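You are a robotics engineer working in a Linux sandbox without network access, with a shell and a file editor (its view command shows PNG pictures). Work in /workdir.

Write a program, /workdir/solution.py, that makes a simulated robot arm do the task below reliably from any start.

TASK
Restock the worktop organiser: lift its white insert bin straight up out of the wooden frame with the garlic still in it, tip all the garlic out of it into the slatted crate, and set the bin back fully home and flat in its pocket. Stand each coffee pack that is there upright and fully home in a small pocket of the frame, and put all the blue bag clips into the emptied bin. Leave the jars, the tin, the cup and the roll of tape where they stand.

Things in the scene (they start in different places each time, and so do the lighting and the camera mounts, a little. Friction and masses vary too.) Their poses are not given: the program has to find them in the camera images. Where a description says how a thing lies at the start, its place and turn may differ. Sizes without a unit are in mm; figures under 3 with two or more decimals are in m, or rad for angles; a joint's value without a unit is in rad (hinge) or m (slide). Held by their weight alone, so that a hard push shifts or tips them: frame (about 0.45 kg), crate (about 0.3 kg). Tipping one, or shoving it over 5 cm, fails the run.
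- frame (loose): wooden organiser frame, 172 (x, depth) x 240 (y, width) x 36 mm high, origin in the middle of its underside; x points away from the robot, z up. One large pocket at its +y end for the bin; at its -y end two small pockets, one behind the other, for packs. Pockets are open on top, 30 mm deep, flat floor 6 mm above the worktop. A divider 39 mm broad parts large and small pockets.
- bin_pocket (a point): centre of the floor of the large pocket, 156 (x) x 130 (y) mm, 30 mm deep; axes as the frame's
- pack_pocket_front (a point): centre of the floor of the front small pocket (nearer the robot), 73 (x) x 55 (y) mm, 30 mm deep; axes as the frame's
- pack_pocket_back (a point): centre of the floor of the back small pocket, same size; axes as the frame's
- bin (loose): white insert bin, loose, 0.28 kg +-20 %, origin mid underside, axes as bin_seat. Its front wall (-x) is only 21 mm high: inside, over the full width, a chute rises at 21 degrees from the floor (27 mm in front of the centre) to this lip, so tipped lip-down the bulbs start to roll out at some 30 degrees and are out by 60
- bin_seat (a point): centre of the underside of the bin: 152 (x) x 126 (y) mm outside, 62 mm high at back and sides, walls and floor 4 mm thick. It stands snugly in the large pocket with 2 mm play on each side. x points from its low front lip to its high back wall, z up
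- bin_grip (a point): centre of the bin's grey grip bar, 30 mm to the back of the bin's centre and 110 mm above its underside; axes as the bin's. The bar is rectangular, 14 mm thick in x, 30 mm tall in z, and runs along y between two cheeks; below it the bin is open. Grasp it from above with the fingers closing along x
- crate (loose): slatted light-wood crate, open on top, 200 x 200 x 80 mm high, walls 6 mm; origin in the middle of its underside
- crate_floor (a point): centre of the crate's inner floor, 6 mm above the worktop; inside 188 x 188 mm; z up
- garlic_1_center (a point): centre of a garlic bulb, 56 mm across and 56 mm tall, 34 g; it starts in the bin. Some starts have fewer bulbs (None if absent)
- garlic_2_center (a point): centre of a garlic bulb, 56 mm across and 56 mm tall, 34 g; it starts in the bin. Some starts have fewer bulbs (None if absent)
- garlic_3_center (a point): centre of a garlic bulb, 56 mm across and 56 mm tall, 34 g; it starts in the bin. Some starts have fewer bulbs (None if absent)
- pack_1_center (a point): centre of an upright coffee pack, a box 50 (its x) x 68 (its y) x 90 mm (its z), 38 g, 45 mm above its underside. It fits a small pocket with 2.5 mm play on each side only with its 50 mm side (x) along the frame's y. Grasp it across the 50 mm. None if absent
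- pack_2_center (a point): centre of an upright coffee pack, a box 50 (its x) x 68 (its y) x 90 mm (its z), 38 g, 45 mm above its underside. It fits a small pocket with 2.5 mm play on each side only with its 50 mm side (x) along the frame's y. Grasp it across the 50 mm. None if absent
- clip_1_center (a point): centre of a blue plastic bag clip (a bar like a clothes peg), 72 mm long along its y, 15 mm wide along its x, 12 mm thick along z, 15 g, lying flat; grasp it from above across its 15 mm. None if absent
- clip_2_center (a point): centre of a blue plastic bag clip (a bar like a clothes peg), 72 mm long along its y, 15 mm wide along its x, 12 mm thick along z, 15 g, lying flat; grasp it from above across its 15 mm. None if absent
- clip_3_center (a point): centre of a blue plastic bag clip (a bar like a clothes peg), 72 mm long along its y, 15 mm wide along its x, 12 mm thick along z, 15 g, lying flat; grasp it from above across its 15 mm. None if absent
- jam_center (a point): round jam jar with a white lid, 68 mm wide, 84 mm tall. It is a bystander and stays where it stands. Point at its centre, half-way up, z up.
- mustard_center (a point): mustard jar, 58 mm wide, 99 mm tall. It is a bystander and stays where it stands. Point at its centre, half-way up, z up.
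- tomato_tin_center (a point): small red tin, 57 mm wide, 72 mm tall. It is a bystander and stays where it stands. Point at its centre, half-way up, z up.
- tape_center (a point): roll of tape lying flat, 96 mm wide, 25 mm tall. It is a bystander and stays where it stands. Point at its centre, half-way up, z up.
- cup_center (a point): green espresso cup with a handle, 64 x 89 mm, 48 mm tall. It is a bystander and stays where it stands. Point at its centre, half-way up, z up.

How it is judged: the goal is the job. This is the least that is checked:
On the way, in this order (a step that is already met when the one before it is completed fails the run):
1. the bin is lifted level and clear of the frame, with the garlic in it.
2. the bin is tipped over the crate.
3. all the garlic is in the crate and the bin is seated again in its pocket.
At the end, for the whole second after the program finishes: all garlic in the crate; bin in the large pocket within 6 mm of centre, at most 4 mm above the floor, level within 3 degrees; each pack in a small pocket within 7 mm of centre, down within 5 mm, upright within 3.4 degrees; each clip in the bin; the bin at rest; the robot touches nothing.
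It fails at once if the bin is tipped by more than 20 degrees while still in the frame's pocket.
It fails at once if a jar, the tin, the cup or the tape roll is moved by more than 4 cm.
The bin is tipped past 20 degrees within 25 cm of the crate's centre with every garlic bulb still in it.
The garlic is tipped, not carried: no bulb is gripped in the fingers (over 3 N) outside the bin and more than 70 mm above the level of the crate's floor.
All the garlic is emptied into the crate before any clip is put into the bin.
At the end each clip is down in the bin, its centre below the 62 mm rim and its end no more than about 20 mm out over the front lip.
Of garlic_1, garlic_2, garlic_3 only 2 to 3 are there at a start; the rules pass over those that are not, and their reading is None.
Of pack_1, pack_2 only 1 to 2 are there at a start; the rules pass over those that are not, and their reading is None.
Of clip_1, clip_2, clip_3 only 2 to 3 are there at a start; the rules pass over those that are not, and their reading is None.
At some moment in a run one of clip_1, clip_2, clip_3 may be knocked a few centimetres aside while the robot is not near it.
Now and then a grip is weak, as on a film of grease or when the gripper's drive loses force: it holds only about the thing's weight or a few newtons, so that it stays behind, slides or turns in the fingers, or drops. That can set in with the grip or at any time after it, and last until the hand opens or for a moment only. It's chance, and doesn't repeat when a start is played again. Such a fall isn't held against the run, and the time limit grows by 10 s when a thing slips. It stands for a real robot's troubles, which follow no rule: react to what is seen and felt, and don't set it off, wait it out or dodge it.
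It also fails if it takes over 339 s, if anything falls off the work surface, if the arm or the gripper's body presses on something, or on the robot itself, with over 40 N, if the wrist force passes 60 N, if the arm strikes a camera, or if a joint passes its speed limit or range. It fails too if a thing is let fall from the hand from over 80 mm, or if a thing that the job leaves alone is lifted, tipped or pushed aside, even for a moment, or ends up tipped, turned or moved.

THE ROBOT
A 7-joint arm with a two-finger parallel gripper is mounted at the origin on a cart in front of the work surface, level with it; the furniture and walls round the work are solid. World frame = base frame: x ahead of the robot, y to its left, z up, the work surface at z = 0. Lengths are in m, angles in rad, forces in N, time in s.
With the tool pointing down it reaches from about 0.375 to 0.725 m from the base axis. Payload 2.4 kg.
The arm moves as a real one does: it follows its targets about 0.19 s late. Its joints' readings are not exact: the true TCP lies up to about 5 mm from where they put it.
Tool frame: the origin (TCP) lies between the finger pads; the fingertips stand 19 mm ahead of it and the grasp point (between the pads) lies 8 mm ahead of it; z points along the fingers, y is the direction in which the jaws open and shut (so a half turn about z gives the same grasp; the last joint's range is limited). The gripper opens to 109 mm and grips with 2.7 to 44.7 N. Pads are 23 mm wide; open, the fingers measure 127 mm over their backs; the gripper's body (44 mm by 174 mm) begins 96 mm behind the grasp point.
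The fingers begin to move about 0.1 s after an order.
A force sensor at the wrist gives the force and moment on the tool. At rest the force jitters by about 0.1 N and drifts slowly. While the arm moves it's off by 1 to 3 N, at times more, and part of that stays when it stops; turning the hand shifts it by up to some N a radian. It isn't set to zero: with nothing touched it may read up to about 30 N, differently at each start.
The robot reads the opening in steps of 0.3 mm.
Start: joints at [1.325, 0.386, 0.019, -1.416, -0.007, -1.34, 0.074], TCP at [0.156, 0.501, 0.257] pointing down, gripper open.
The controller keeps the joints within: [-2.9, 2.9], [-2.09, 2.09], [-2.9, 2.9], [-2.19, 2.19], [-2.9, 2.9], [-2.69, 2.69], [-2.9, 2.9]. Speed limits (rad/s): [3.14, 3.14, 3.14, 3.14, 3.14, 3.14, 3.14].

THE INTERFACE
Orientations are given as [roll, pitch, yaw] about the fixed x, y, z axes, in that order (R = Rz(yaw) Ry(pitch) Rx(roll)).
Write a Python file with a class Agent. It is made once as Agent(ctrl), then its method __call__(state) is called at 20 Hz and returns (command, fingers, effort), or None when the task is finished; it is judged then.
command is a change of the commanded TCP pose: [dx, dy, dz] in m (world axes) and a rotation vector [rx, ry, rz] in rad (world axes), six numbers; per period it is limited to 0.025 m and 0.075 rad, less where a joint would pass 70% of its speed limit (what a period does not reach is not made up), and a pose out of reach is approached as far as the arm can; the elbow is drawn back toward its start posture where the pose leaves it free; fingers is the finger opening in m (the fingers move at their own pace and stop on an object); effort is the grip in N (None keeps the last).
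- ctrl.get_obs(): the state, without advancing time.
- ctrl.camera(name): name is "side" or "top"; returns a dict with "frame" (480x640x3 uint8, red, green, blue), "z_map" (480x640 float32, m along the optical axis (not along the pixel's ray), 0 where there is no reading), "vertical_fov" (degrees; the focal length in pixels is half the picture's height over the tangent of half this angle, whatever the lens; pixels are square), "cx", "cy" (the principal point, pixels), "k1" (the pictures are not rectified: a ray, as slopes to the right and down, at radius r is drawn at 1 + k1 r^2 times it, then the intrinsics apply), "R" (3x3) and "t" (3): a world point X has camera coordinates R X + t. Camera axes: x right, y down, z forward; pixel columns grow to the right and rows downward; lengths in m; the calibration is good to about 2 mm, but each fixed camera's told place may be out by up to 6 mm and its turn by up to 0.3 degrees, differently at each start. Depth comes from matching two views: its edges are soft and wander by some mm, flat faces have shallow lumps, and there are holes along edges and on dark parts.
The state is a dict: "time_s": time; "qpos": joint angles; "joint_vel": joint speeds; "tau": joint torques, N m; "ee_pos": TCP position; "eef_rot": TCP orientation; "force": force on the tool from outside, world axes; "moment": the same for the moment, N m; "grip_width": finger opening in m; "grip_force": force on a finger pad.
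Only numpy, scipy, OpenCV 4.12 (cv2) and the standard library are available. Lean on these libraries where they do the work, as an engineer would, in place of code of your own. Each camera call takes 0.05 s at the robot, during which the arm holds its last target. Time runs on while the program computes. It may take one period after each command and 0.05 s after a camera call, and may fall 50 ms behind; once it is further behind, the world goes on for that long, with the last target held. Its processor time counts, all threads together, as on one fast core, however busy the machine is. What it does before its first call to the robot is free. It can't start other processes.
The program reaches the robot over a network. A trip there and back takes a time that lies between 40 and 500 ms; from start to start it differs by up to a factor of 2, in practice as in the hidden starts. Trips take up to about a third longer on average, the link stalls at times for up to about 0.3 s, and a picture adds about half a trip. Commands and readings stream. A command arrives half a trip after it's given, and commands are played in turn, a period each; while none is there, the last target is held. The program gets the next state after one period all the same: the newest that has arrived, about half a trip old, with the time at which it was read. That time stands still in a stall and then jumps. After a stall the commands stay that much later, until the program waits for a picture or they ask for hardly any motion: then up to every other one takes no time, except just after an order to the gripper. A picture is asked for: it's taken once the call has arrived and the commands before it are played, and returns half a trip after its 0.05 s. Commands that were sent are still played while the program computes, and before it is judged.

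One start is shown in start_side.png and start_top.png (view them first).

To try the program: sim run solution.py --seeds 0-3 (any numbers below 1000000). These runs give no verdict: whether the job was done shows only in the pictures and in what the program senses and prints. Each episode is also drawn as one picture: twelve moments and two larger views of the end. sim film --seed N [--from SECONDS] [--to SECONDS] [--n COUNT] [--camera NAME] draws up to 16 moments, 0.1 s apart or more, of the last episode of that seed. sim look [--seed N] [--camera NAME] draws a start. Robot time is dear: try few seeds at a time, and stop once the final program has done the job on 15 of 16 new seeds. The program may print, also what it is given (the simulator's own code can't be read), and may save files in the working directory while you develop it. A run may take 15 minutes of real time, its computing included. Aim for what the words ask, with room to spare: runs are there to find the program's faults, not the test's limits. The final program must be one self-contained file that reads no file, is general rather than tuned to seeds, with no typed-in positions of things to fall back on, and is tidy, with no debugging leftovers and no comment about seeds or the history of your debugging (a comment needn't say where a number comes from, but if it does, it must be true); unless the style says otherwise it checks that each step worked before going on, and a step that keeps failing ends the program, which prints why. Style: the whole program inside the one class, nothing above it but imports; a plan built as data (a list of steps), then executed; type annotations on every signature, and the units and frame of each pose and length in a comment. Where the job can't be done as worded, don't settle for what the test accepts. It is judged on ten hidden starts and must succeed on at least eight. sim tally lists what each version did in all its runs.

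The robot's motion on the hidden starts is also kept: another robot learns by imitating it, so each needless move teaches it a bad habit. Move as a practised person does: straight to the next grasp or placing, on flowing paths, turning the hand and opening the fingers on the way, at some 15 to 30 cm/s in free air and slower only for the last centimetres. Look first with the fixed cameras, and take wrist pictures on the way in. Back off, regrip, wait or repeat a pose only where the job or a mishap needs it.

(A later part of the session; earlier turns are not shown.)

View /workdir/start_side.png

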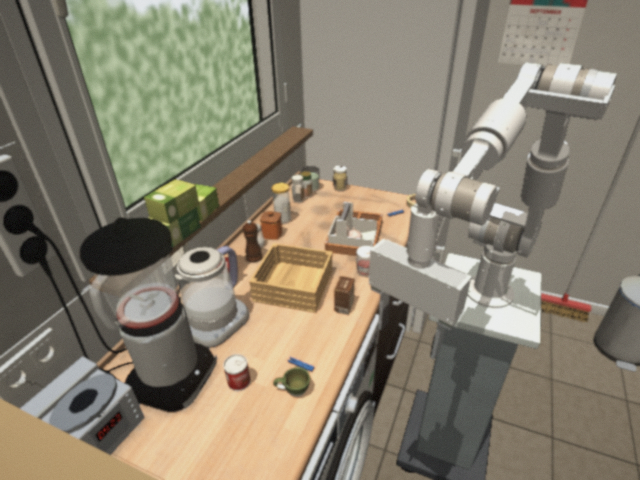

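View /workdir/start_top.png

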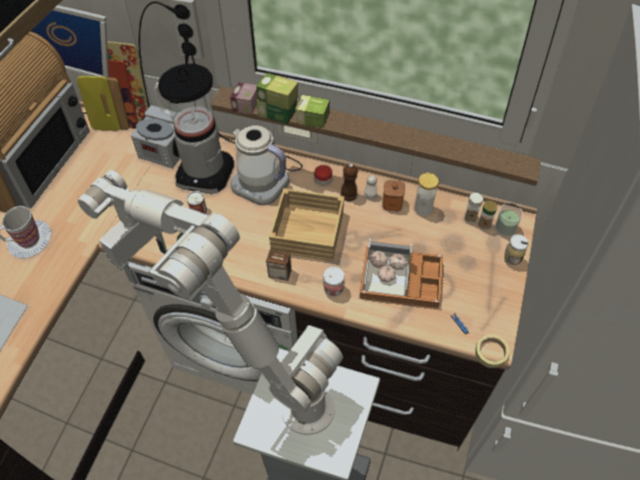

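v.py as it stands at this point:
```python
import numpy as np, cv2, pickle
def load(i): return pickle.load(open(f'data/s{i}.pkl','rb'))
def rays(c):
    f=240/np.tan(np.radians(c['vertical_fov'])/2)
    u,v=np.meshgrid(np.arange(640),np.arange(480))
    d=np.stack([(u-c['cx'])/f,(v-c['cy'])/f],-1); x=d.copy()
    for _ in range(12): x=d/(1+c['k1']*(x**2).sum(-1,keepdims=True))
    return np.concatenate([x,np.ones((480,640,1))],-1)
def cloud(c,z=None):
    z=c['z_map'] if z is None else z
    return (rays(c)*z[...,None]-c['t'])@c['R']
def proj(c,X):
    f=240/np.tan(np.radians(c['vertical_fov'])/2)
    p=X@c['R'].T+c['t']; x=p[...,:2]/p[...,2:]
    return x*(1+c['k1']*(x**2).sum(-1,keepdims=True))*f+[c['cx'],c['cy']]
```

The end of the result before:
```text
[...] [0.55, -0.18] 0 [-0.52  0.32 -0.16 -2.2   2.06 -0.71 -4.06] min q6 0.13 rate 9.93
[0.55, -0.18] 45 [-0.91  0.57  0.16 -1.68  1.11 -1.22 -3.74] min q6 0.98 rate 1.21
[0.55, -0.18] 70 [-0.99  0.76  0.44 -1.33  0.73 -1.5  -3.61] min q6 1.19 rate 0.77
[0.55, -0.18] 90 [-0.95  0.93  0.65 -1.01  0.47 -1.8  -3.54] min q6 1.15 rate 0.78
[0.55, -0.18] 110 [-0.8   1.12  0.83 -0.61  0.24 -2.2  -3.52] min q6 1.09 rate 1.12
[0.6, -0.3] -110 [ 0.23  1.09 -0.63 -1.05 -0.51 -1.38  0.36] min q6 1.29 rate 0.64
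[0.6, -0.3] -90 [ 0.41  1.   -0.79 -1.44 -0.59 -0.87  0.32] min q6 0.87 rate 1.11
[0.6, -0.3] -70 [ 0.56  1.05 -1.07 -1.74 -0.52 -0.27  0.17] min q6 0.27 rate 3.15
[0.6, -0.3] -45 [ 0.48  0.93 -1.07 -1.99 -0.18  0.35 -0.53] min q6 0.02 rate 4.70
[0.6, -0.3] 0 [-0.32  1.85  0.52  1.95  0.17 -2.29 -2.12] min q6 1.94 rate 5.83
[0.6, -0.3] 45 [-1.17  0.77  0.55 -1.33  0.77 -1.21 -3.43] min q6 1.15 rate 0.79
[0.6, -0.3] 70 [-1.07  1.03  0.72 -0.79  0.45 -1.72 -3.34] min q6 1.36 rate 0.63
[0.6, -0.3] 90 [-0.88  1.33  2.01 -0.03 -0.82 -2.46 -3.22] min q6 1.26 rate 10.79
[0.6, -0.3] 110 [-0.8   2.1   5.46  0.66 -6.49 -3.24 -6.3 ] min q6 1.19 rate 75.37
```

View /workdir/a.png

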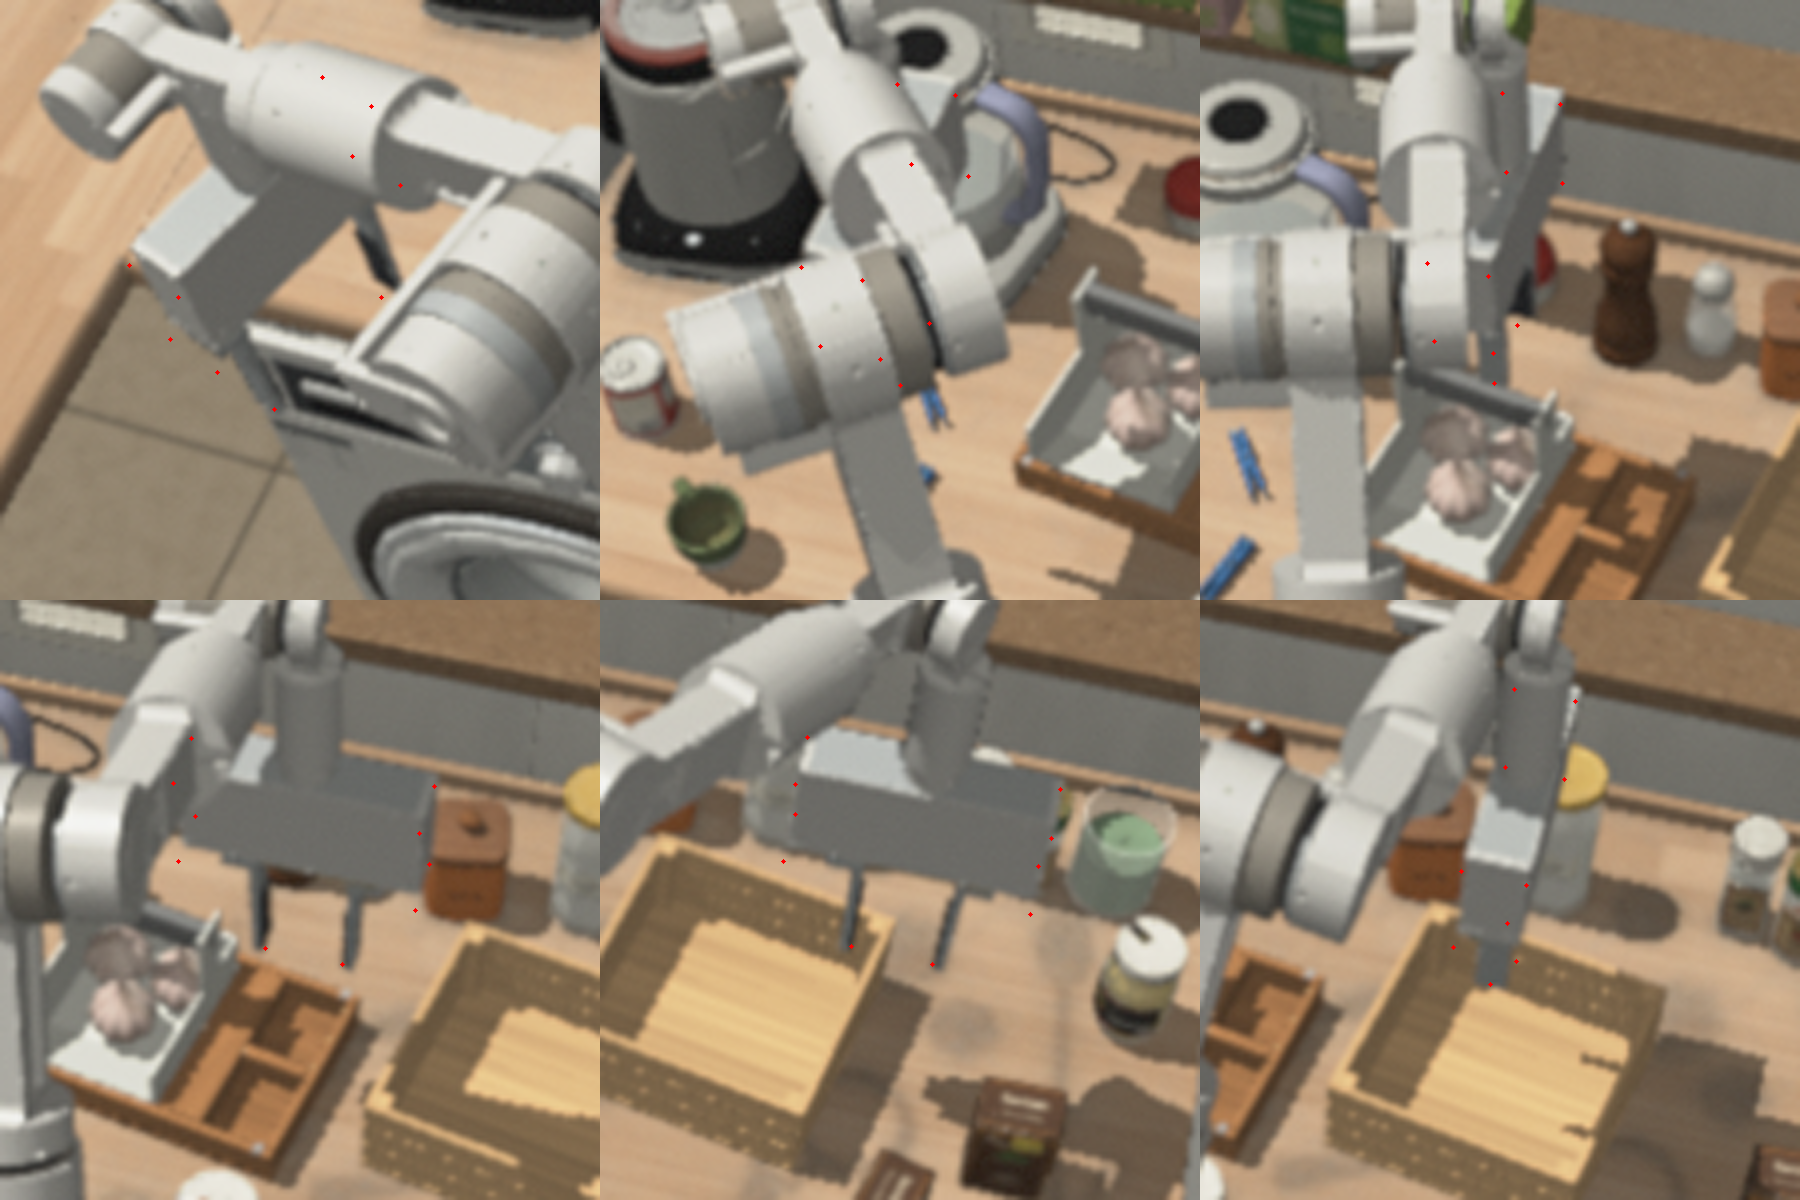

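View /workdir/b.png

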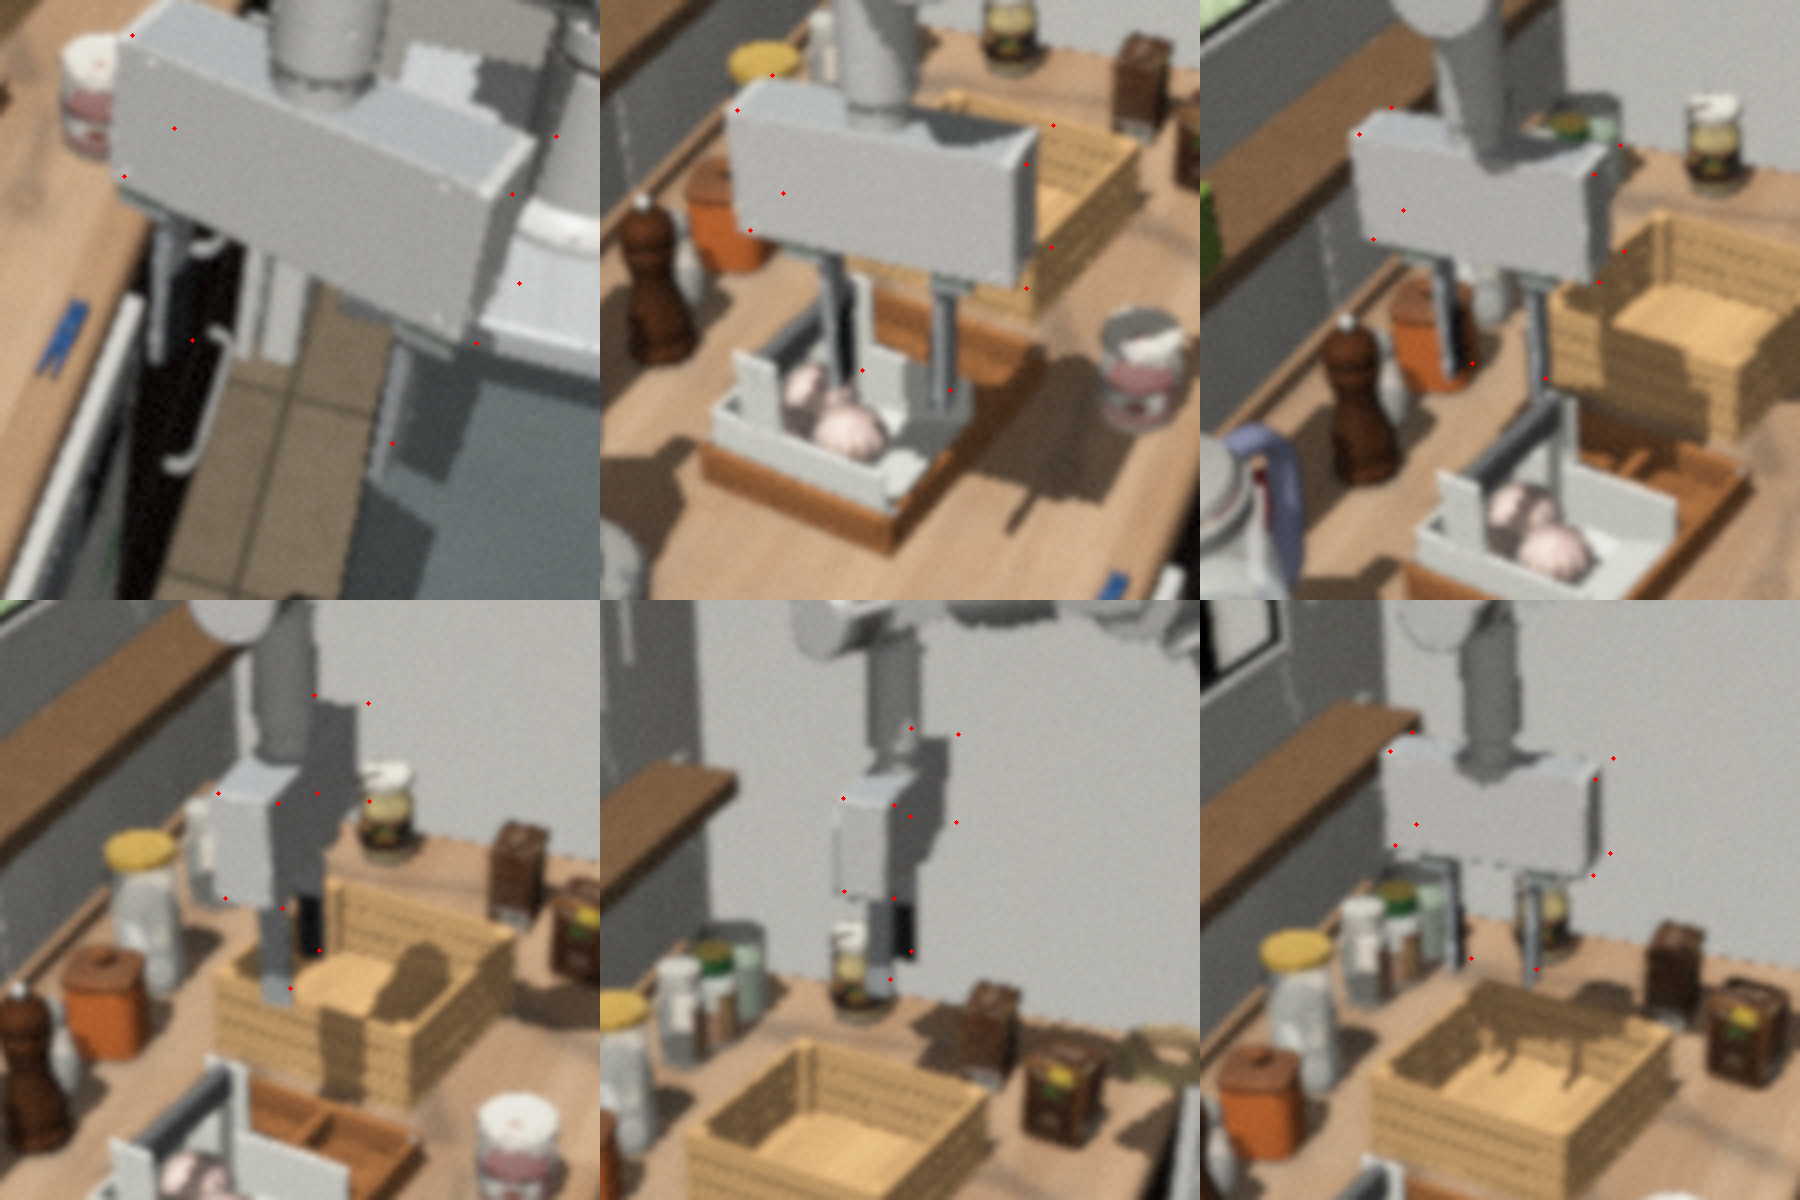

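```bash
cd /workdir; cat > p_head.py <<'E'
import itertools
from types import SimpleNamespace as Record
from typing import Any, Generator, Optional, Sequence

import cv2
import numpy as np
from scipy import ndimage
from scipy.spatial.transform import Rotation


class Agent:
    """Restocks the organiser: pours the garlic into the crate, reseats the bin, stows packs and clips.

    Units are m, rad, N and s unless a comment says otherwise. A "pose" is a 4x4 matrix from a thing's
    own frame to the world (robot base) frame. A "tool vector" is [x, y, z, roll, pitch, yaw] of the TCP
    in the world frame, with the yaw unwrapped.

    Depth finds things roughly. Box models are then fitted to the colour edges of both cameras, together
    with the hand, which also refines the camera mounts and the offsets of the joint readings.
    """

    # Arm: shoulder point (m, world), offset after each joint (m, that joint's frame), joint axes.
    SHOULDER = (0.0, 0.0, 0.2257)
    LINKS = ((0, 0.0637, 0), (0, 0, 0.4676), (0, -0.0632, 0), (0, 0, 0.356), (0, -0.0361, 0), (0, 0, 0.3195),
             (0, 0, 0))
    AXES = ((0, 0, 1), (0, 1, 0), (0, 0, 1), (0, -1, 0), (0, 0, 1), (0, -1, 0), (0, 0, 1))

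    # Shapes as boxes (x0, x1, y0, y1, z0, z1), in mm in each thing's own frame (the hand's: tool frame).
    SHAPES = {
        "frame": ((-86, 86, -120, 120, 0, 6), (-86, -78, -120, 120, 0, 36), (78, 86, -120, 120, 0, 36),
                  (-86, 86, 112, 120, 0, 36), (-86, 86, -120, -112, 0, 36), (-86, 86, -57, -18, 0, 36),
                  (-5, 5, -120, -18, 0, 36)),
        "bin": ((-76, 76, -63, 63, 0, 4), (-76, -68, -63, 63, 0, 21), (72, 76, -63, 63, 0, 62),
                (-72, 76, 59, 63, 0, 62), (-72, 76, -63, -59, 0, 62), (23, 37, -63, 63, 95, 125),
                (12, 48, 59, 63, 0, 127), (12, 48, -63, -59, 0, 127)),
        "crate": ((-100, 100, -100, 100, 0, 6), (-100, -94, -100, 100, 0, 80), (94, 100, -100, 100, 0, 80),
                  (-100, 100, -100, -94, 0, 80), (-100, 100, 94, 100, 0, 80)),
        "pack": ((-25, 25, -34, 34, -45, 45),),
        "clip": ((-7.5, 7.5, -36, 36, -6, 6),),
        "hand": ((-22, 22, -87, 87, -170, -92), (-11.5, 11.5, 0, 9, -88, 19), (-11.5, 11.5, -9, 0, -88, 19)),
    }
E
cat > p_geo.py <<'E'

    # ------------------------------------------------------------------ geometry

    @staticmethod
    def _pose(position: Sequence[float] = (0, 0, 0), turn: Sequence[float] = (0, 0, 0)) -> np.ndarray:
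        """Pose from a position (m) and a rotation vector (rad); stacks of both give a stack of poses."""
        pose = np.zeros(np.shape(position)[:-1] + (4, 4))
        pose[..., :3, :3] = Rotation.from_rotvec(turn).as_matrix()
        pose[..., :3, 3] = position
        pose[..., 3, 3] = 1
        return pose

    @staticmethod
    def _apply(pose: np.ndarray, points: Sequence) -> np.ndarray:
        """Points (m) from a pose's own frame to its parent frame."""
        return np.asarray(points) @ pose[:3, :3].T + pose[:3, 3]

    @staticmethod
    def _local(pose: np.ndarray, points: np.ndarray) -> np.ndarray:
        """Points (m) from a pose's parent frame to its own frame."""
        return (points - pose[:3, 3]) @ pose[:3, :3]

    @staticmethod
    def _yaw(pose: np.ndarray) -> float:
        """Heading (rad) of a pose's x axis."""
        return float(np.arctan2(pose[1, 0], pose[0, 0]))

    @staticmethod
    def _tilt(pose: np.ndarray) -> float:
        """Angle (rad) between a pose's z axis and the vertical."""
        return float(np.arccos(np.clip(pose[2, 2], -1, 1)))

    def _kinematics(self, joints: np.ndarray) -> tuple[np.ndarray, np.ndarray]:
        """TCP pose and 6x7 Jacobian (m/rad over rad/rad, world axes) at the given joint angles (rad)."""
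        turns = Rotation.from_rotvec(np.array(self.AXES) * joints[:, None]).as_matrix()
        point, turn, origins, axes = np.array(self.SHOULDER), np.eye(3), [], []
        for axis, joint_turn, link in zip(self.AXES, turns, self.LINKS):
            origins.append(point)
            axes.append(turn @ axis)
            turn = turn @ joint_turn
            point = point + turn @ link
        pose = self._pose(point)
        pose[:3, :3] = turn * (-1, -1, 1)
        return pose, np.vstack([np.cross(axes, point - np.array(origins)).T, np.transpose(axes)])

    def _model(self, kind: str) -> Record:
        """A shape's boxes, and points with directions along its outer edges (m, own frame)."""
        boxes = np.reshape(self.SHAPES[kind], (-1, 3, 2)) / 1000
        if kind == "hand":
            boxes[1:, 1] += np.array([[0.5], [-0.5]]) * self.MODEL_OPENING
        spacing = 0.003 if kind == "pack" else 0.006
        samples = []
        for box, axis in itertools.product(boxes, range(3)):
            across = [(axis + 1) % 3, (axis + 2) % 3]
            ticks = np.arange(np.ceil(box[axis, 0] / spacing + 0.4), box[axis, 1] / spacing - 0.4) * spacing
            around = np.zeros((4, 3))
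            around[:, across] = list(itertools.product((-1e-4, 1e-4), repeat=2))
            around[:, axis] = 1e-5
            for corner in itertools.product(*box[across]):
                edge = np.zeros((len(ticks), 6))
                edge[:, axis], edge[:, across], edge[:, 3 + axis] = ticks, corner, 1
                probes = (edge[:, None, :3] + around)[:, :, None]
                solid = ((probes > boxes[..., 0]) & (probes < boxes[..., 1])).all(-1).any(-1)
                samples.append(edge[solid.sum(1) == 1])
        samples = np.unique(np.vstack(samples).round(6), axis=0)
        return Record(boxes=boxes, points=samples[:, :3], directions=samples[:, 3:])

    def _body(self, kind: str, pose: np.ndarray) -> Record:
        """A thing of the given shape standing at a pose."""
        return Record(kind=kind, pose=pose, freedom=self.STANDING, on_arm=False, support=0.0,
                      **vars(self.models[kind]))

    def _hand(self) -> Record:
        """The hand as a body, at its present pose and opening."""
        hand = self._body("hand", self._tool_pose())
        spread = (self.state["grip_width"] - self.MODEL_OPENING) / 2
        hand.boxes, hand.points = hand.boxes.copy(), hand.points.copy()
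        on_finger = hand.points[:, 2] > hand.boxes[0, 2, 1] + 1e-4
        hand.points[on_finger, 1] += spread * np.sign(hand.points[on_finger, 1])
        hand.boxes[1:, 1] += [[spread], [-spread]]
        hand.freedom, hand.on_arm = self.ON_WRIST, True
        return hand

    def _tool_pose(self) -> np.ndarray:
        """Best estimate of the true TCP pose."""
        return self._kinematics(self.state["qpos"] + self.calibration[12:])[0]
E
cat > p_vis.py <<'E'

    # ------------------------------------------------------------------ cameras and model fitting

    def _view(self, name: str) -> Record:
        """Take a picture; the record also holds the camera's told pose and its focal length (pixels)."""
        shot = self.ctrl.camera(name)
        height, width = shot["z_map"].shape
        view = Record(name=name, image=shot["frame"].astype(np.float32), depth=shot["z_map"], k1=shot["k1"],
                      focal=height / 2 / np.tan(np.radians(shot["vertical_fov"]) / 2),
                      centre=np.array([shot["cx"], shot["cy"]]), told=self._pose(-shot["R"].T @ shot["t"]),
                      slot=6 * self.CAMERAS.index(name), cloud=None)
        view.told[:3, :3] = shot["R"].T
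        view.nearest = np.where(view.depth > 0, view.depth,
                                cv2.erode(np.where(view.depth > 0, view.depth, 9), np.ones((7, 7))))
        self._mount(view)
        return view

    def _mount(self, view: Record) -> None:
        """Set a view's camera pose to the told one, corrected by the calibration."""
        view.pose = view.told @ self._pose(*self.calibration[view.slot:view.slot + 6].reshape(2, 3))

    def _project(self, view: Record, points: np.ndarray) -> np.ndarray:
        """Pixels (column, row) of points (m, world)."""
        seen = self._local(view.pose, points)
        slopes = seen[..., :2] / seen[..., 2:]
        radius2 = slopes[..., :1] ** 2 + slopes[..., 1:] ** 2
        return slopes * (view.focal * (1 + view.k1 * radius2)) + view.centre

    @staticmethod
    def _rays(view: Record, pixels: np.ndarray) -> np.ndarray:
        """Rays (camera frame, unit depth) through pixels (column, row)."""
        lens = np.array([[view.focal, 0, view.centre[0]], [0, view.focal, view.centre[1]], [0, 0, 1]])
        slopes = cv2.undistortPoints(pixels.astype(float).reshape(-1, 1, 2), lens, np.array([view.k1, 0, 0, 0]))
        return np.c_[slopes[:, 0], np.ones(len(slopes))]

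    @staticmethod
    def _sample(image: np.ndarray, pixels: np.ndarray, mode: int = cv2.INTER_LINEAR) -> np.ndarray:
        """Image values on a 2D array of pixels (column, row)."""
        return cv2.remap(image, pixels.astype(np.float32), None, mode, borderMode=cv2.BORDER_REPLICATE)

    def _visible(self, view: Record, points: np.ndarray, bodies: Sequence[Record]) -> np.ndarray:
        """Which points (m, world) are hidden neither by the bodies nor by something in the depth map."""
        measured = self._sample(view.nearest, self._project(view, points)[None], cv2.INTER_NEAREST)[0]
        clear = measured > self._local(view.pose, points)[:, 2] - 0.06
        for body in bodies:
            start = self._local(body.pose, points[clear])
            sight = self._local(body.pose, view.pose[:3, 3]) - start
            low, high = ((body.boxes.T[..., None] - start.T[:, None]) / sight.T[:, None])
            enter, leave = np.minimum(low, high).max(0), np.maximum(low, high).min(0)
            clear[clear] = ~(leave > np.maximum(enter, 0) + 2e-4).any(0)
        return clear

    def _edges(self, view: Record, body: Record, chosen: np.ndarray) -> tuple[np.ndarray, np.ndarray, np.ndarray]:
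        """The chosen edge points of a body (m, world), their pixels and their unit normals in the image."""
        points = self._apply(body.pose, body.points[chosen])
        pixels = self._project(view, points)
        along = self._project(view, points + 1e-3 * body.directions[chosen] @ body.pose[:3, :3].T) - pixels
        return points, pixels, along[:, ::-1] * (1, -1) / np.linalg.norm(along, axis=1, keepdims=True)

    def _contrast(self, view: Record, pixels: np.ndarray, normals: np.ndarray) -> np.ndarray:
        """Colour step (grey levels) across the given normals, on a 2D array of pixels."""
        step = self._sample(view.image, pixels + 0.6 * normals) - self._sample(view.image, pixels - 0.6 * normals)
        return np.sqrt(np.einsum("ijk,ijk->ij", step, step))

    def _grid(self, spans: Sequence[float], steps: Sequence[float]) -> np.ndarray:
        """Poses on a grid of +-spans (x, y, z in m, rotation vector in rad); steps is (m, rad)."""
        ticks = [np.arange(-round(span / step), round(span / step) + 1) * step
                 for span, step in zip(spans, np.repeat(steps, 3))]
        moves = np.stack(np.meshgrid(*ticks), -1).reshape(-1, 6)
        return self._pose(moves[:, :3], moves[:, 3:])

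    def _search(self, views: Sequence[Record], body: Record, poses: np.ndarray, others: Sequence[Record]) -> float:
        """Put a body at the one of some nearby poses that best meets colour edges; returns its score, 0..1."""
        scores, count = np.zeros(len(poses)), 0
        for view in views:
            chosen = np.flatnonzero(self._visible(view, self._apply(body.pose, body.points), [body, *others]))
            chosen = chosen[::1 + len(body.points) // 200]
            if len(chosen):
                points = body.points[chosen] @ poses[:, :3, :3].transpose(0, 2, 1) + poses[:, None, :3, 3]
                contrast = self._contrast(view, self._project(view, points), self._edges(view, body, chosen)[2])
                scores += (contrast / (contrast + 30)).sum(1)
                count += len(chosen)
        if count < 15:
            return 0.0
        body.pose = poses[scores.argmax()]
        return float(scores.max() / count)

    def _edge_offsets(self, view: Record, pixels: np.ndarray, normals: np.ndarray,
                      reach: float) -> tuple[np.ndarray, np.ndarray]:
        """Distance (pixels) along each normal to the likeliest colour edge within reach, and a weight."""
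        ticks = np.arange(-8, 9) * 0.5
        profile = self._contrast(view, pixels[:, None] + ticks[:, None] * normals[:, None], normals[:, None])
        before, here, after = profile[:, :-2], profile[:, 1:-1], profile[:, 2:]
        merit = ((here >= before) & (here > after)) * here * np.exp(-0.5 * (ticks[1:-1] / reach) ** 2)
        best = np.arange(len(pixels)), merit.argmax(1)
        before, here, after = before[best], here[best], after[best]
        offsets = ticks[1 + best[1]] + 0.25 * (after - before) / np.maximum(2 * here - before - after, 1e-3)
        weights = (merit[best] > 0) * here ** 2 / (here ** 2 + 15 ** 2) / (1 + (offsets / (0.6 * reach)) ** 2) ** 2
        return offsets, weights

    def _fit(self, views: Sequence[Record], bodies: Sequence[Record], others: Sequence[Record] = (),
             calibrate: bool = False) -> None:
        """Refine the bodies' poses, and the calibration if asked, by robust Gauss-Newton on edge offsets.

        The others only hide edges. Each body's support becomes the share of its visible edges that were found.
        """
        shared = len(self.calibration)
        first = 0 if calibrate else shared
        chosen = [[np.flatnonzero(self._visible(view, self._apply(body.pose, body.points), [*bodies, *others]))
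                   for view in views] for body in bodies]
        prior = np.diag(np.r_[np.zeros(shared), np.ravel([body.freedom for body in bodies]) ** -2.0])
        prior[:shared, :shared] = self.information
        drift = np.r_[self.calibration - self.calibration_mean, np.zeros(6 * len(bodies))]
        for reach in (2.5, 1.8, 1.3, 1.0, 1.0):
            tool, jacobian = self._kinematics(self.state["qpos"] + self.calibration[12:])
            normal, gradient = prior.copy(), -prior @ drift
            for index, body in enumerate(bodies):
                found = 0
                for view, seen in zip(views, chosen[index]):
                    if len(seen) == 0:
                        continue
                    points, pixels, normals = self._edges(view, body, seen)
                    offsets, weights = self._edge_offsets(view, pixels, normals, reach)
                    nudged = self._project(view, points[:, None] + 1e-4 * np.eye(3)) - pixels[:, None]
                    slope = np.einsum("nij,nj->ni", nudged, normals) / 1e-4  # pixels per m, world axes
                    rows = np.zeros((len(seen), len(drift)))
                    rows[:, view.slot:view.slot + 6] = -self._twist_rows(view.pose, points, slope)
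                    rows[:, shared + 6 * index:shared + 6 * index + 6] = self._twist_rows(body.pose, points, slope)
                    if body.on_arm:
                        rows[:, 12:shared] = self._twist_rows(self._pose(tool[:3, 3]), points, slope) @ jacobian
                    weighted = rows.T * (weights / self.EDGE_NOISE ** 2)
                    normal += weighted @ rows
                    gradient += weighted @ offsets
                    found += np.count_nonzero(weights > 0.15)
                body.support = found / max(sum(map(len, chosen[index])), 30)
            change = np.r_[np.zeros(first), np.linalg.solve(normal[first:, first:], gradient[first:])]
            drift += change
            self.calibration = self.calibration + change[:shared]
            for view in views:
                self._mount(view)
            arm_change = self._tool_pose() @ np.linalg.inv(tool)
            for body, twist in zip(bodies, change[shared:].reshape(-1, 2, 3)):
                body.pose = (arm_change @ body.pose if body.on_arm else body.pose) @ self._pose(*twist)
        if calibrate:
            self.information = np.linalg.inv(np.linalg.inv(normal)[:shared, :shared])
            self.calibration_mean = self.calibration.copy()

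    def _twist_rows(self, pose: np.ndarray, points: np.ndarray, slope: np.ndarray) -> np.ndarray:
        """Pixels by which edge points (m, world) move per m and per rad of a small motion in a pose's frame."""
        slope = slope @ pose[:3, :3]
        return np.c_[slope, np.cross(self._local(pose, points), slope)]

    def _cloud(self, view: Record) -> Record:
        """A view's points (m, world) over the work area, with their colours relative to the worktop's."""
        if view.cloud is None:
            if view.name not in self.lenses:
                corners = self._project(view, np.array(list(itertools.product(*self.AREA, (0, 0.2)))))
                mask = cv2.fillConvexPoly(np.zeros(view.depth.shape, np.uint8),
                                          cv2.convexHull(corners.astype(np.int32)), 1)
                self.lenses[view.name] = np.flatnonzero(mask), self._rays(view, np.argwhere(mask)[:, ::-1])
            index, rays = self.lenses[view.name]
            eye = view.pose[:3, 3]
            sight = (view.pose[:3, :3] @ rays.T) * view.depth.ravel()[index]
            worktop = np.flatnonzero(np.abs(sight[2] + eye[2]) < 0.02)[::7]
            x, y, z = points = sight * (-eye[2] / np.median(sight[2, worktop])) + eye[:, None]
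            (x0, x1), (y0, y1) = self.AREA
            keep = (x > x0) & (x < x1) & (y > y0) & (y < y1) & (z > -0.02) & (z < 0.5)
            colours = view.image.reshape(-1, 3)
            view.cloud = Record(points=points[:, keep].T,
                                colours=colours[index[keep]] / np.median(colours[index[worktop]], axis=0))
        return view.cloud

    def _cells(self, points: np.ndarray) -> tuple[np.ndarray, np.ndarray]:
        """Map cells (row, column) under points (m, world)."""
        cells = ((points[..., :2] - np.array(self.AREA)[:, 0]) / self.CELL).astype(int)
        return tuple(np.clip(cells, 0, np.array(self.cell_centres.shape[:2]) - 1).T)

    def _height_map(self, points: np.ndarray) -> np.ndarray:
        """Height (m) of the highest of some points (m, world) over each map cell."""
        heights = np.zeros(self.cell_centres.shape[:2])
        np.maximum.at(heights, self._cells(points), points[:, 2])
        return heights.astype(np.float32)

    def _match(self, heights: np.ndarray, boxes: np.ndarray, yaws: np.ndarray) -> np.ndarray:
        """Rough pose on the worktop of a shape (boxes, m, own frame) in a height map, at one of the yaws (rad)."""
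        half = int(np.abs(boxes[:, :2]).max() * 1.25 / self.CELL)
        plan = np.zeros((2 * half + 1,) * 2, np.float32)
        for box in boxes[np.argsort(boxes[:, 2, 1])]:
            (row0, row1), (column0, column1) = np.round(box[:2] / self.CELL).astype(int) + half
            plan[row0:row1 + 1, column0:column1 + 1] = box[2, 1]
        plan = cv2.GaussianBlur(plan, (0, 0), 1)
        heights = cv2.GaussianBlur(np.pad(np.minimum(heights, 0.16), half), (0, 0), 1)
        results = []
        for yaw in yaws:
            turned = cv2.warpAffine(plan, cv2.getRotationMatrix2D((half, half), np.degrees(yaw), 1), plan.shape)
            inside = (cv2.dilate(turned, np.ones((3, 3))) > 0.002).astype(np.float32)
            misfit = (cv2.matchTemplate(heights ** 2, inside, cv2.TM_CCORR)
                      - 2 * cv2.matchTemplate(heights, turned, cv2.TM_CCORR)) / (turned ** 2).sum()
            results.append((misfit.min(), misfit.argmin(), yaw))
        _, cell, yaw = min(results)
        return self._pose((*self.cell_centres.reshape(-1, 2)[cell], 0), (0, 0, yaw))
E
cat > p_tmp.py <<'E'
    MODEL_OPENING = 0.05
    CAMERAS = ("top", "side")
    AREA = ((0.25, 0.85), (-0.6, 0.6))
    CELL = 0.005
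    EDGE_NOISE = 0.8
    STANDING = (0.01, 0.01, 1e-5, 1e-5, 1e-5, 0.1)
    ON_WRIST = (0.0005,)*3+(0.002,)*3
    BIN_POCKET=(0,.047,.006)
    def __init__(self, ctrl):
        cv2.setNumThreads(1)
        self.ctrl=ctrl
        self.models = {kind: self._model(kind) for kind in self.SHAPES}
        self.calibration=np.zeros(19); self.calibration_mean=np.zeros(19)
        self.information=np.diag(np.r_[np.tile(np.repeat([.004,.003],3),2),np.full(7,.003)]**-2.)
        self.lenses={}
        self.cell_centres=np.stack(np.meshgrid(*[np.arange(a+self.CELL/2,b,self.CELL) for a,b in self.AREA],indexing='ij'),-1)
    def survey(self):
        top,side=views=[self._view(n) for n in self.CAMERAS]
        heights=self._height_map(self._cloud(top).points)
        yaws=np.radians(np.arange(-45,45,7.5))
        both=np.vstack([self.models['frame'].boxes,self.models['bin'].boxes+np.array(self.BIN_POCKET)[:,None]])
        self.frame=self._body('frame',self._match(heights,both,yaws))
        self.crate=self._body('crate',self._match(heights,self.models['crate'].boxes,yaws))
        self.bin=self._body('bin',self.frame.pose@self._pose(self.BIN_POCKET))
        c=[self.frame.pose,self.crate.pose]
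        near=self._grid((.015,.015,0,0,0,.1),(.003,.033))
        for b in(self.frame,self.crate): self._search([top],b,b.pose@near,[self.bin])
        self.bin.pose=self.frame.pose@self._pose(self.BIN_POCKET)
        bodies=[self.frame,self.crate,self.bin]
        print('coarse err',[(np.round((b.pose-p)[:2,3]*1000),round(self._yaw(b.pose)-self._yaw(p),2)) for b,p in zip(bodies,c)])
        shifts=np.stack(np.meshgrid(*[np.arange(-12.,13)]*2),-1).reshape(-1,1,2)
        score=0
        for b in bodies:
            _,pix,nor=self._edges(side,b,np.flatnonzero(self._visible(side,self._apply(b.pose,b.points),bodies))[::2])
            k=self._contrast(side,pix+shifts,nor); score=score+(k/(k+30)).sum(1)
        du,dv=shifts[score.argmax(),0]/side.focal
        self.calibration[9:11]=dv,-du; self._mount(side)
        self._fit(views,bodies,calibrate=True)
        hand=self._hand()
        self._search(views,hand,hand.pose@self._grid((.009,.009,.009,0,0,0),(.0023,1)),[])
        self.calibration[12:]+=0
        off=hand.pose[:3,3]-self._tool_pose()[:3,3]
        self.calibration[12:]+=np.linalg.pinv(self._kinematics(self.state['qpos'])[1])[:,:3]@off
        hand=self._hand()
        self._fit(views,bodies+[hand],calibrate=True)
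        print('shift',shifts[score.argmax(),0],off*1000)
        return views,bodies+[hand]
E
cat p_head.py p_tmp.py p_geo.py p_vis.py > proto.py
cat >> v.py <<'E'
np.set_printoptions(precision=2,suppress=True,linewidth=170)
class Fake:
    def camera(s,n): return s.d[n]
def draw(a,view,b,bodies,h=55,S=600):
    c=a._project(view,a._apply(b.pose,b.points.mean(0))).astype(int)
    im=cv2.copyMakeBorder(view.image.astype(np.uint8),200,200,200,200,0)
    im=cv2.resize(im[c[1]+200-h:c[1]+200+h,c[0]+200-h:c[0]+200+h,::-1],(S,S),interpolation=cv2.INTER_CUBIC)
    for o in bodies:
        P=a._apply(o.pose,o.points);P=P[a._visible(view,P,bodies)]
        for p in (a._project(view,P)-c+h+.5)*S/2/h-.5: cv2.circle(im,tuple(int(x) for x in p.round()),1,(0,0,255) if o.kind in('bin','hand') else (0,255,0),-1)
    return im
E
cat > t1.py <<'E'
from v import *
from proto import Agent
import time
rows=[]
for i in range(8):
    d=load(i);f=Fake();f.d={n:d[n][0] for n in('top','side')};a=Agent(f);a.state=d['st']
    t=time.process_time();views,B=a.survey();print(i,'t',time.process_time()-t,a.calibration*1000)
    print('   ',[(b.kind,b.pose[:2,3]*1000,round(np.degrees(a._yaw(b.pose)),1),round(b.support,2)) for b in B], a._local(a.frame.pose,a.bin.pose[:3,3])*1000)
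    if i in(2,5,6): rows.append(np.hstack([draw(a,views[0],B[0],B),draw(a,views[1],B[0],B),draw(a,views[1],B[3],B,80)]))
cv2.imwrite('a.png',np.vstack(rows))
E
OMP_NUM_THREADS=1 python3 t1.py | sed 's/np.float64//g;s/array//g'
```

View /workdir/a.png

```text
coarse err [(([-6.,  1.]), -0.07), (([-6., -3.]), 0.1)]
shift [1. 4.] [ 4.41 -1.36  4.58]
0 t 0.156352288 [-2.13  2.65 -4.05 -0.01 -0.53 -2.65 -0.59 -2.29 -3.95  6.57 -0.3   1.48 -2.22 -4.54 -1.64  2.54 -0.07  0.16 -0.48]
    [('frame', ([562.81, 197.75]), (-11.2), (0.65)), ('crate', ([ 586.6 , -144.13]), (5.3), (0.65)), ('bin', ([570.15, 242.81]), (-11.1), (0.52)), ('hand', ([156.42, 501.43]), (72.5), (0.52))] [-1.57 45.62  6.  ]
coarse err [(([-9.,  2.]), 0.03), (([-6., -3.]), -0.03)]
shift [ 0. -1.] [1.38 4.39 4.59]
1 t 0.18706099199999998 [ 1.28  2.96  0.21  1.81  0.9  -1.03  3.64  1.43  6.86 -0.53 -2.31  3.36 -0.56 -2.76 -0.41  4.08 -0.43  1.04  0.42]
    [('frame', ([514.5 , -93.41]), (10.3), (0.68)), ('crate', ([545.59, 199.11]), (-2.1), (0.47)), ('bin', ([506.11, -47.19]), (10.5), (0.59)), ('hand', ([155.32, 503.09]), (72.6), (0.38))] [ 0.03 46.97  6.  ]
coarse err [(([-6.,  1.]), -0.03), (([-9.,  1.]), -0.03)]
shift [0. 2.] [7.98 2.35 6.87]
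2 t 0.14715524599999996 [ 0.25  3.26 -2.   -0.78  0.19 -2.07  4.2  -3.14 -0.43  3.32  1.51 -2.17 -2.98 -4.01 -2.47  4.59 -1.38  0.92  0.28]
    [('frame', ([550.55, 151.19]), (-9.5), (0.75)), ('crate', ([ 562.28, -133.34]), (-10.1), (0.57)), ('bin', ([556.73, 196.65]), (-9.1), (0.59)), ('hand', ([157.87, 502.33]), (72.4), (0.62))] [-1.38 45.86  6.  ]
coarse err [(([-9.,  3.]), 0.03), (([-6., -2.]), 0.0)]
shift [-1.  0.] [ 1.52 -2.88  2.29]
3 t 0.20246371600000002 [-1.11  0.33 -2.65  1.59 -0.33  0.74 -0.26  0.67 -2.19 -0.33  0.29 -0.82 -0.97 -3.13 -1.36  0.82 -0.92 -0.89  0.06]
    [('frame', ([ 566.99, -190.78]), (1.8), (0.67)), ('crate', ([580.38, 114.61]), (-7.7), (0.6)), ('bin', ([ 564.05, -143.53]), (2.5), (0.61)), ('hand', ([155.6 , 500.68]), (72.6), (0.48))] [-1.45 47.32  6.  ]
coarse err [(([-9.,  1.]), -0.03), (([-10.,  -8.]), 0.0)]
shift [-4.  2.] [-2.71 -8.78  4.61]
4 t 0.14388336300000004 [-3.03 -2.65 -2.48  2.41  1.   -4.46 -2.23  3.75 -6.5   7.7   5.1  -0.01 -0.24 -5.28 -0.88  0.04  0.37 -1.99  0.18]
    [('frame', ([617.71, 182.39]), (-9.8), (0.75)), ('crate', ([ 554.8 , -151.61]), (-7.2), (0.59)), ('bin', ([624.04, 227.94]), (-9.6), (0.53)), ('hand', ([154.37, 500.12]), (72.7), (0.53))] [-1.48 45.96  6.  ]
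coarse err [(([-3.,  0.]), 0.03), (([-9., -2.]), -0.03)]
shift [-2.  2.] [ 0.17 -7.27  6.9 ]
5 t 0.13889425099999997 [-0.15 -3.01 -4.18  1.1  -0.76 -4.24 -2.88  1.56 -8.92  4.59  2.48  2.87 -1.68 -7.24 -2.6   2.18 -0.46 -1.14  1.62]
    [('frame', ([ 500.53, -130.02]), (-5.1), (0.73)), ('crate', ([536.77, 185.41]), (-10.1), (0.59)), ('bin', ([503.47, -82.82]), (-4.6), (0.57)), ('hand', ([156.35, 500.53]), (72.4), (0.5))] [-1.3  47.27  6.  ]
coarse err [(([-3.,  0.]), 0.1), (([-6.,  1.]), 0.07)]
shift [0. 1.] [2.89 1.51 2.29]
6 t 0.14314348199999993 [ 1.38 -1.46 -1.99 -1.37  0.04 -0.92  1.63  2.23  2.01  3.26 -0.12  1.14 -0.67 -1.41 -1.1   1.96 -1.43  0.85  0.64]
    [('frame', ([594.77, 136.3 ]), (-2.4), (0.72)), ('crate', ([ 595.43, -230.04]), (-3.5), (0.55)), ('bin', ([597.38, 182.82]), (-2.3), (0.57)), ('hand', ([155.79, 501.94]), (72.6), (0.56))] [ 0.66 46.59  6.  ]
coarse err [(([-9.,  4.]), 0.0), (([-6., -4.]), 0.0)]
shift [1. 2.] [ 2.22 -0.68  6.89]
7 t 0.1416501950000002 [ 2.34 -0.42  0.88 -1.91 -0.45 -0.31  0.    1.25 -4.97  4.27  0.86  1.85 -0.66 -4.39 -0.46  2.68  0.49 -0.1  -0.05]
    [('frame', ([ 561.76, -185.91]), (-5.9), (0.66)), ('crate', ([491.13, 116.89]), (7.7), (0.63)), ('bin', ([ 565.49, -137.25]), (-5.9), (0.63)), ('hand', ([154.87, 501.95]), (72.7), (0.46))] [-1.32 48.79  6.  ]
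```

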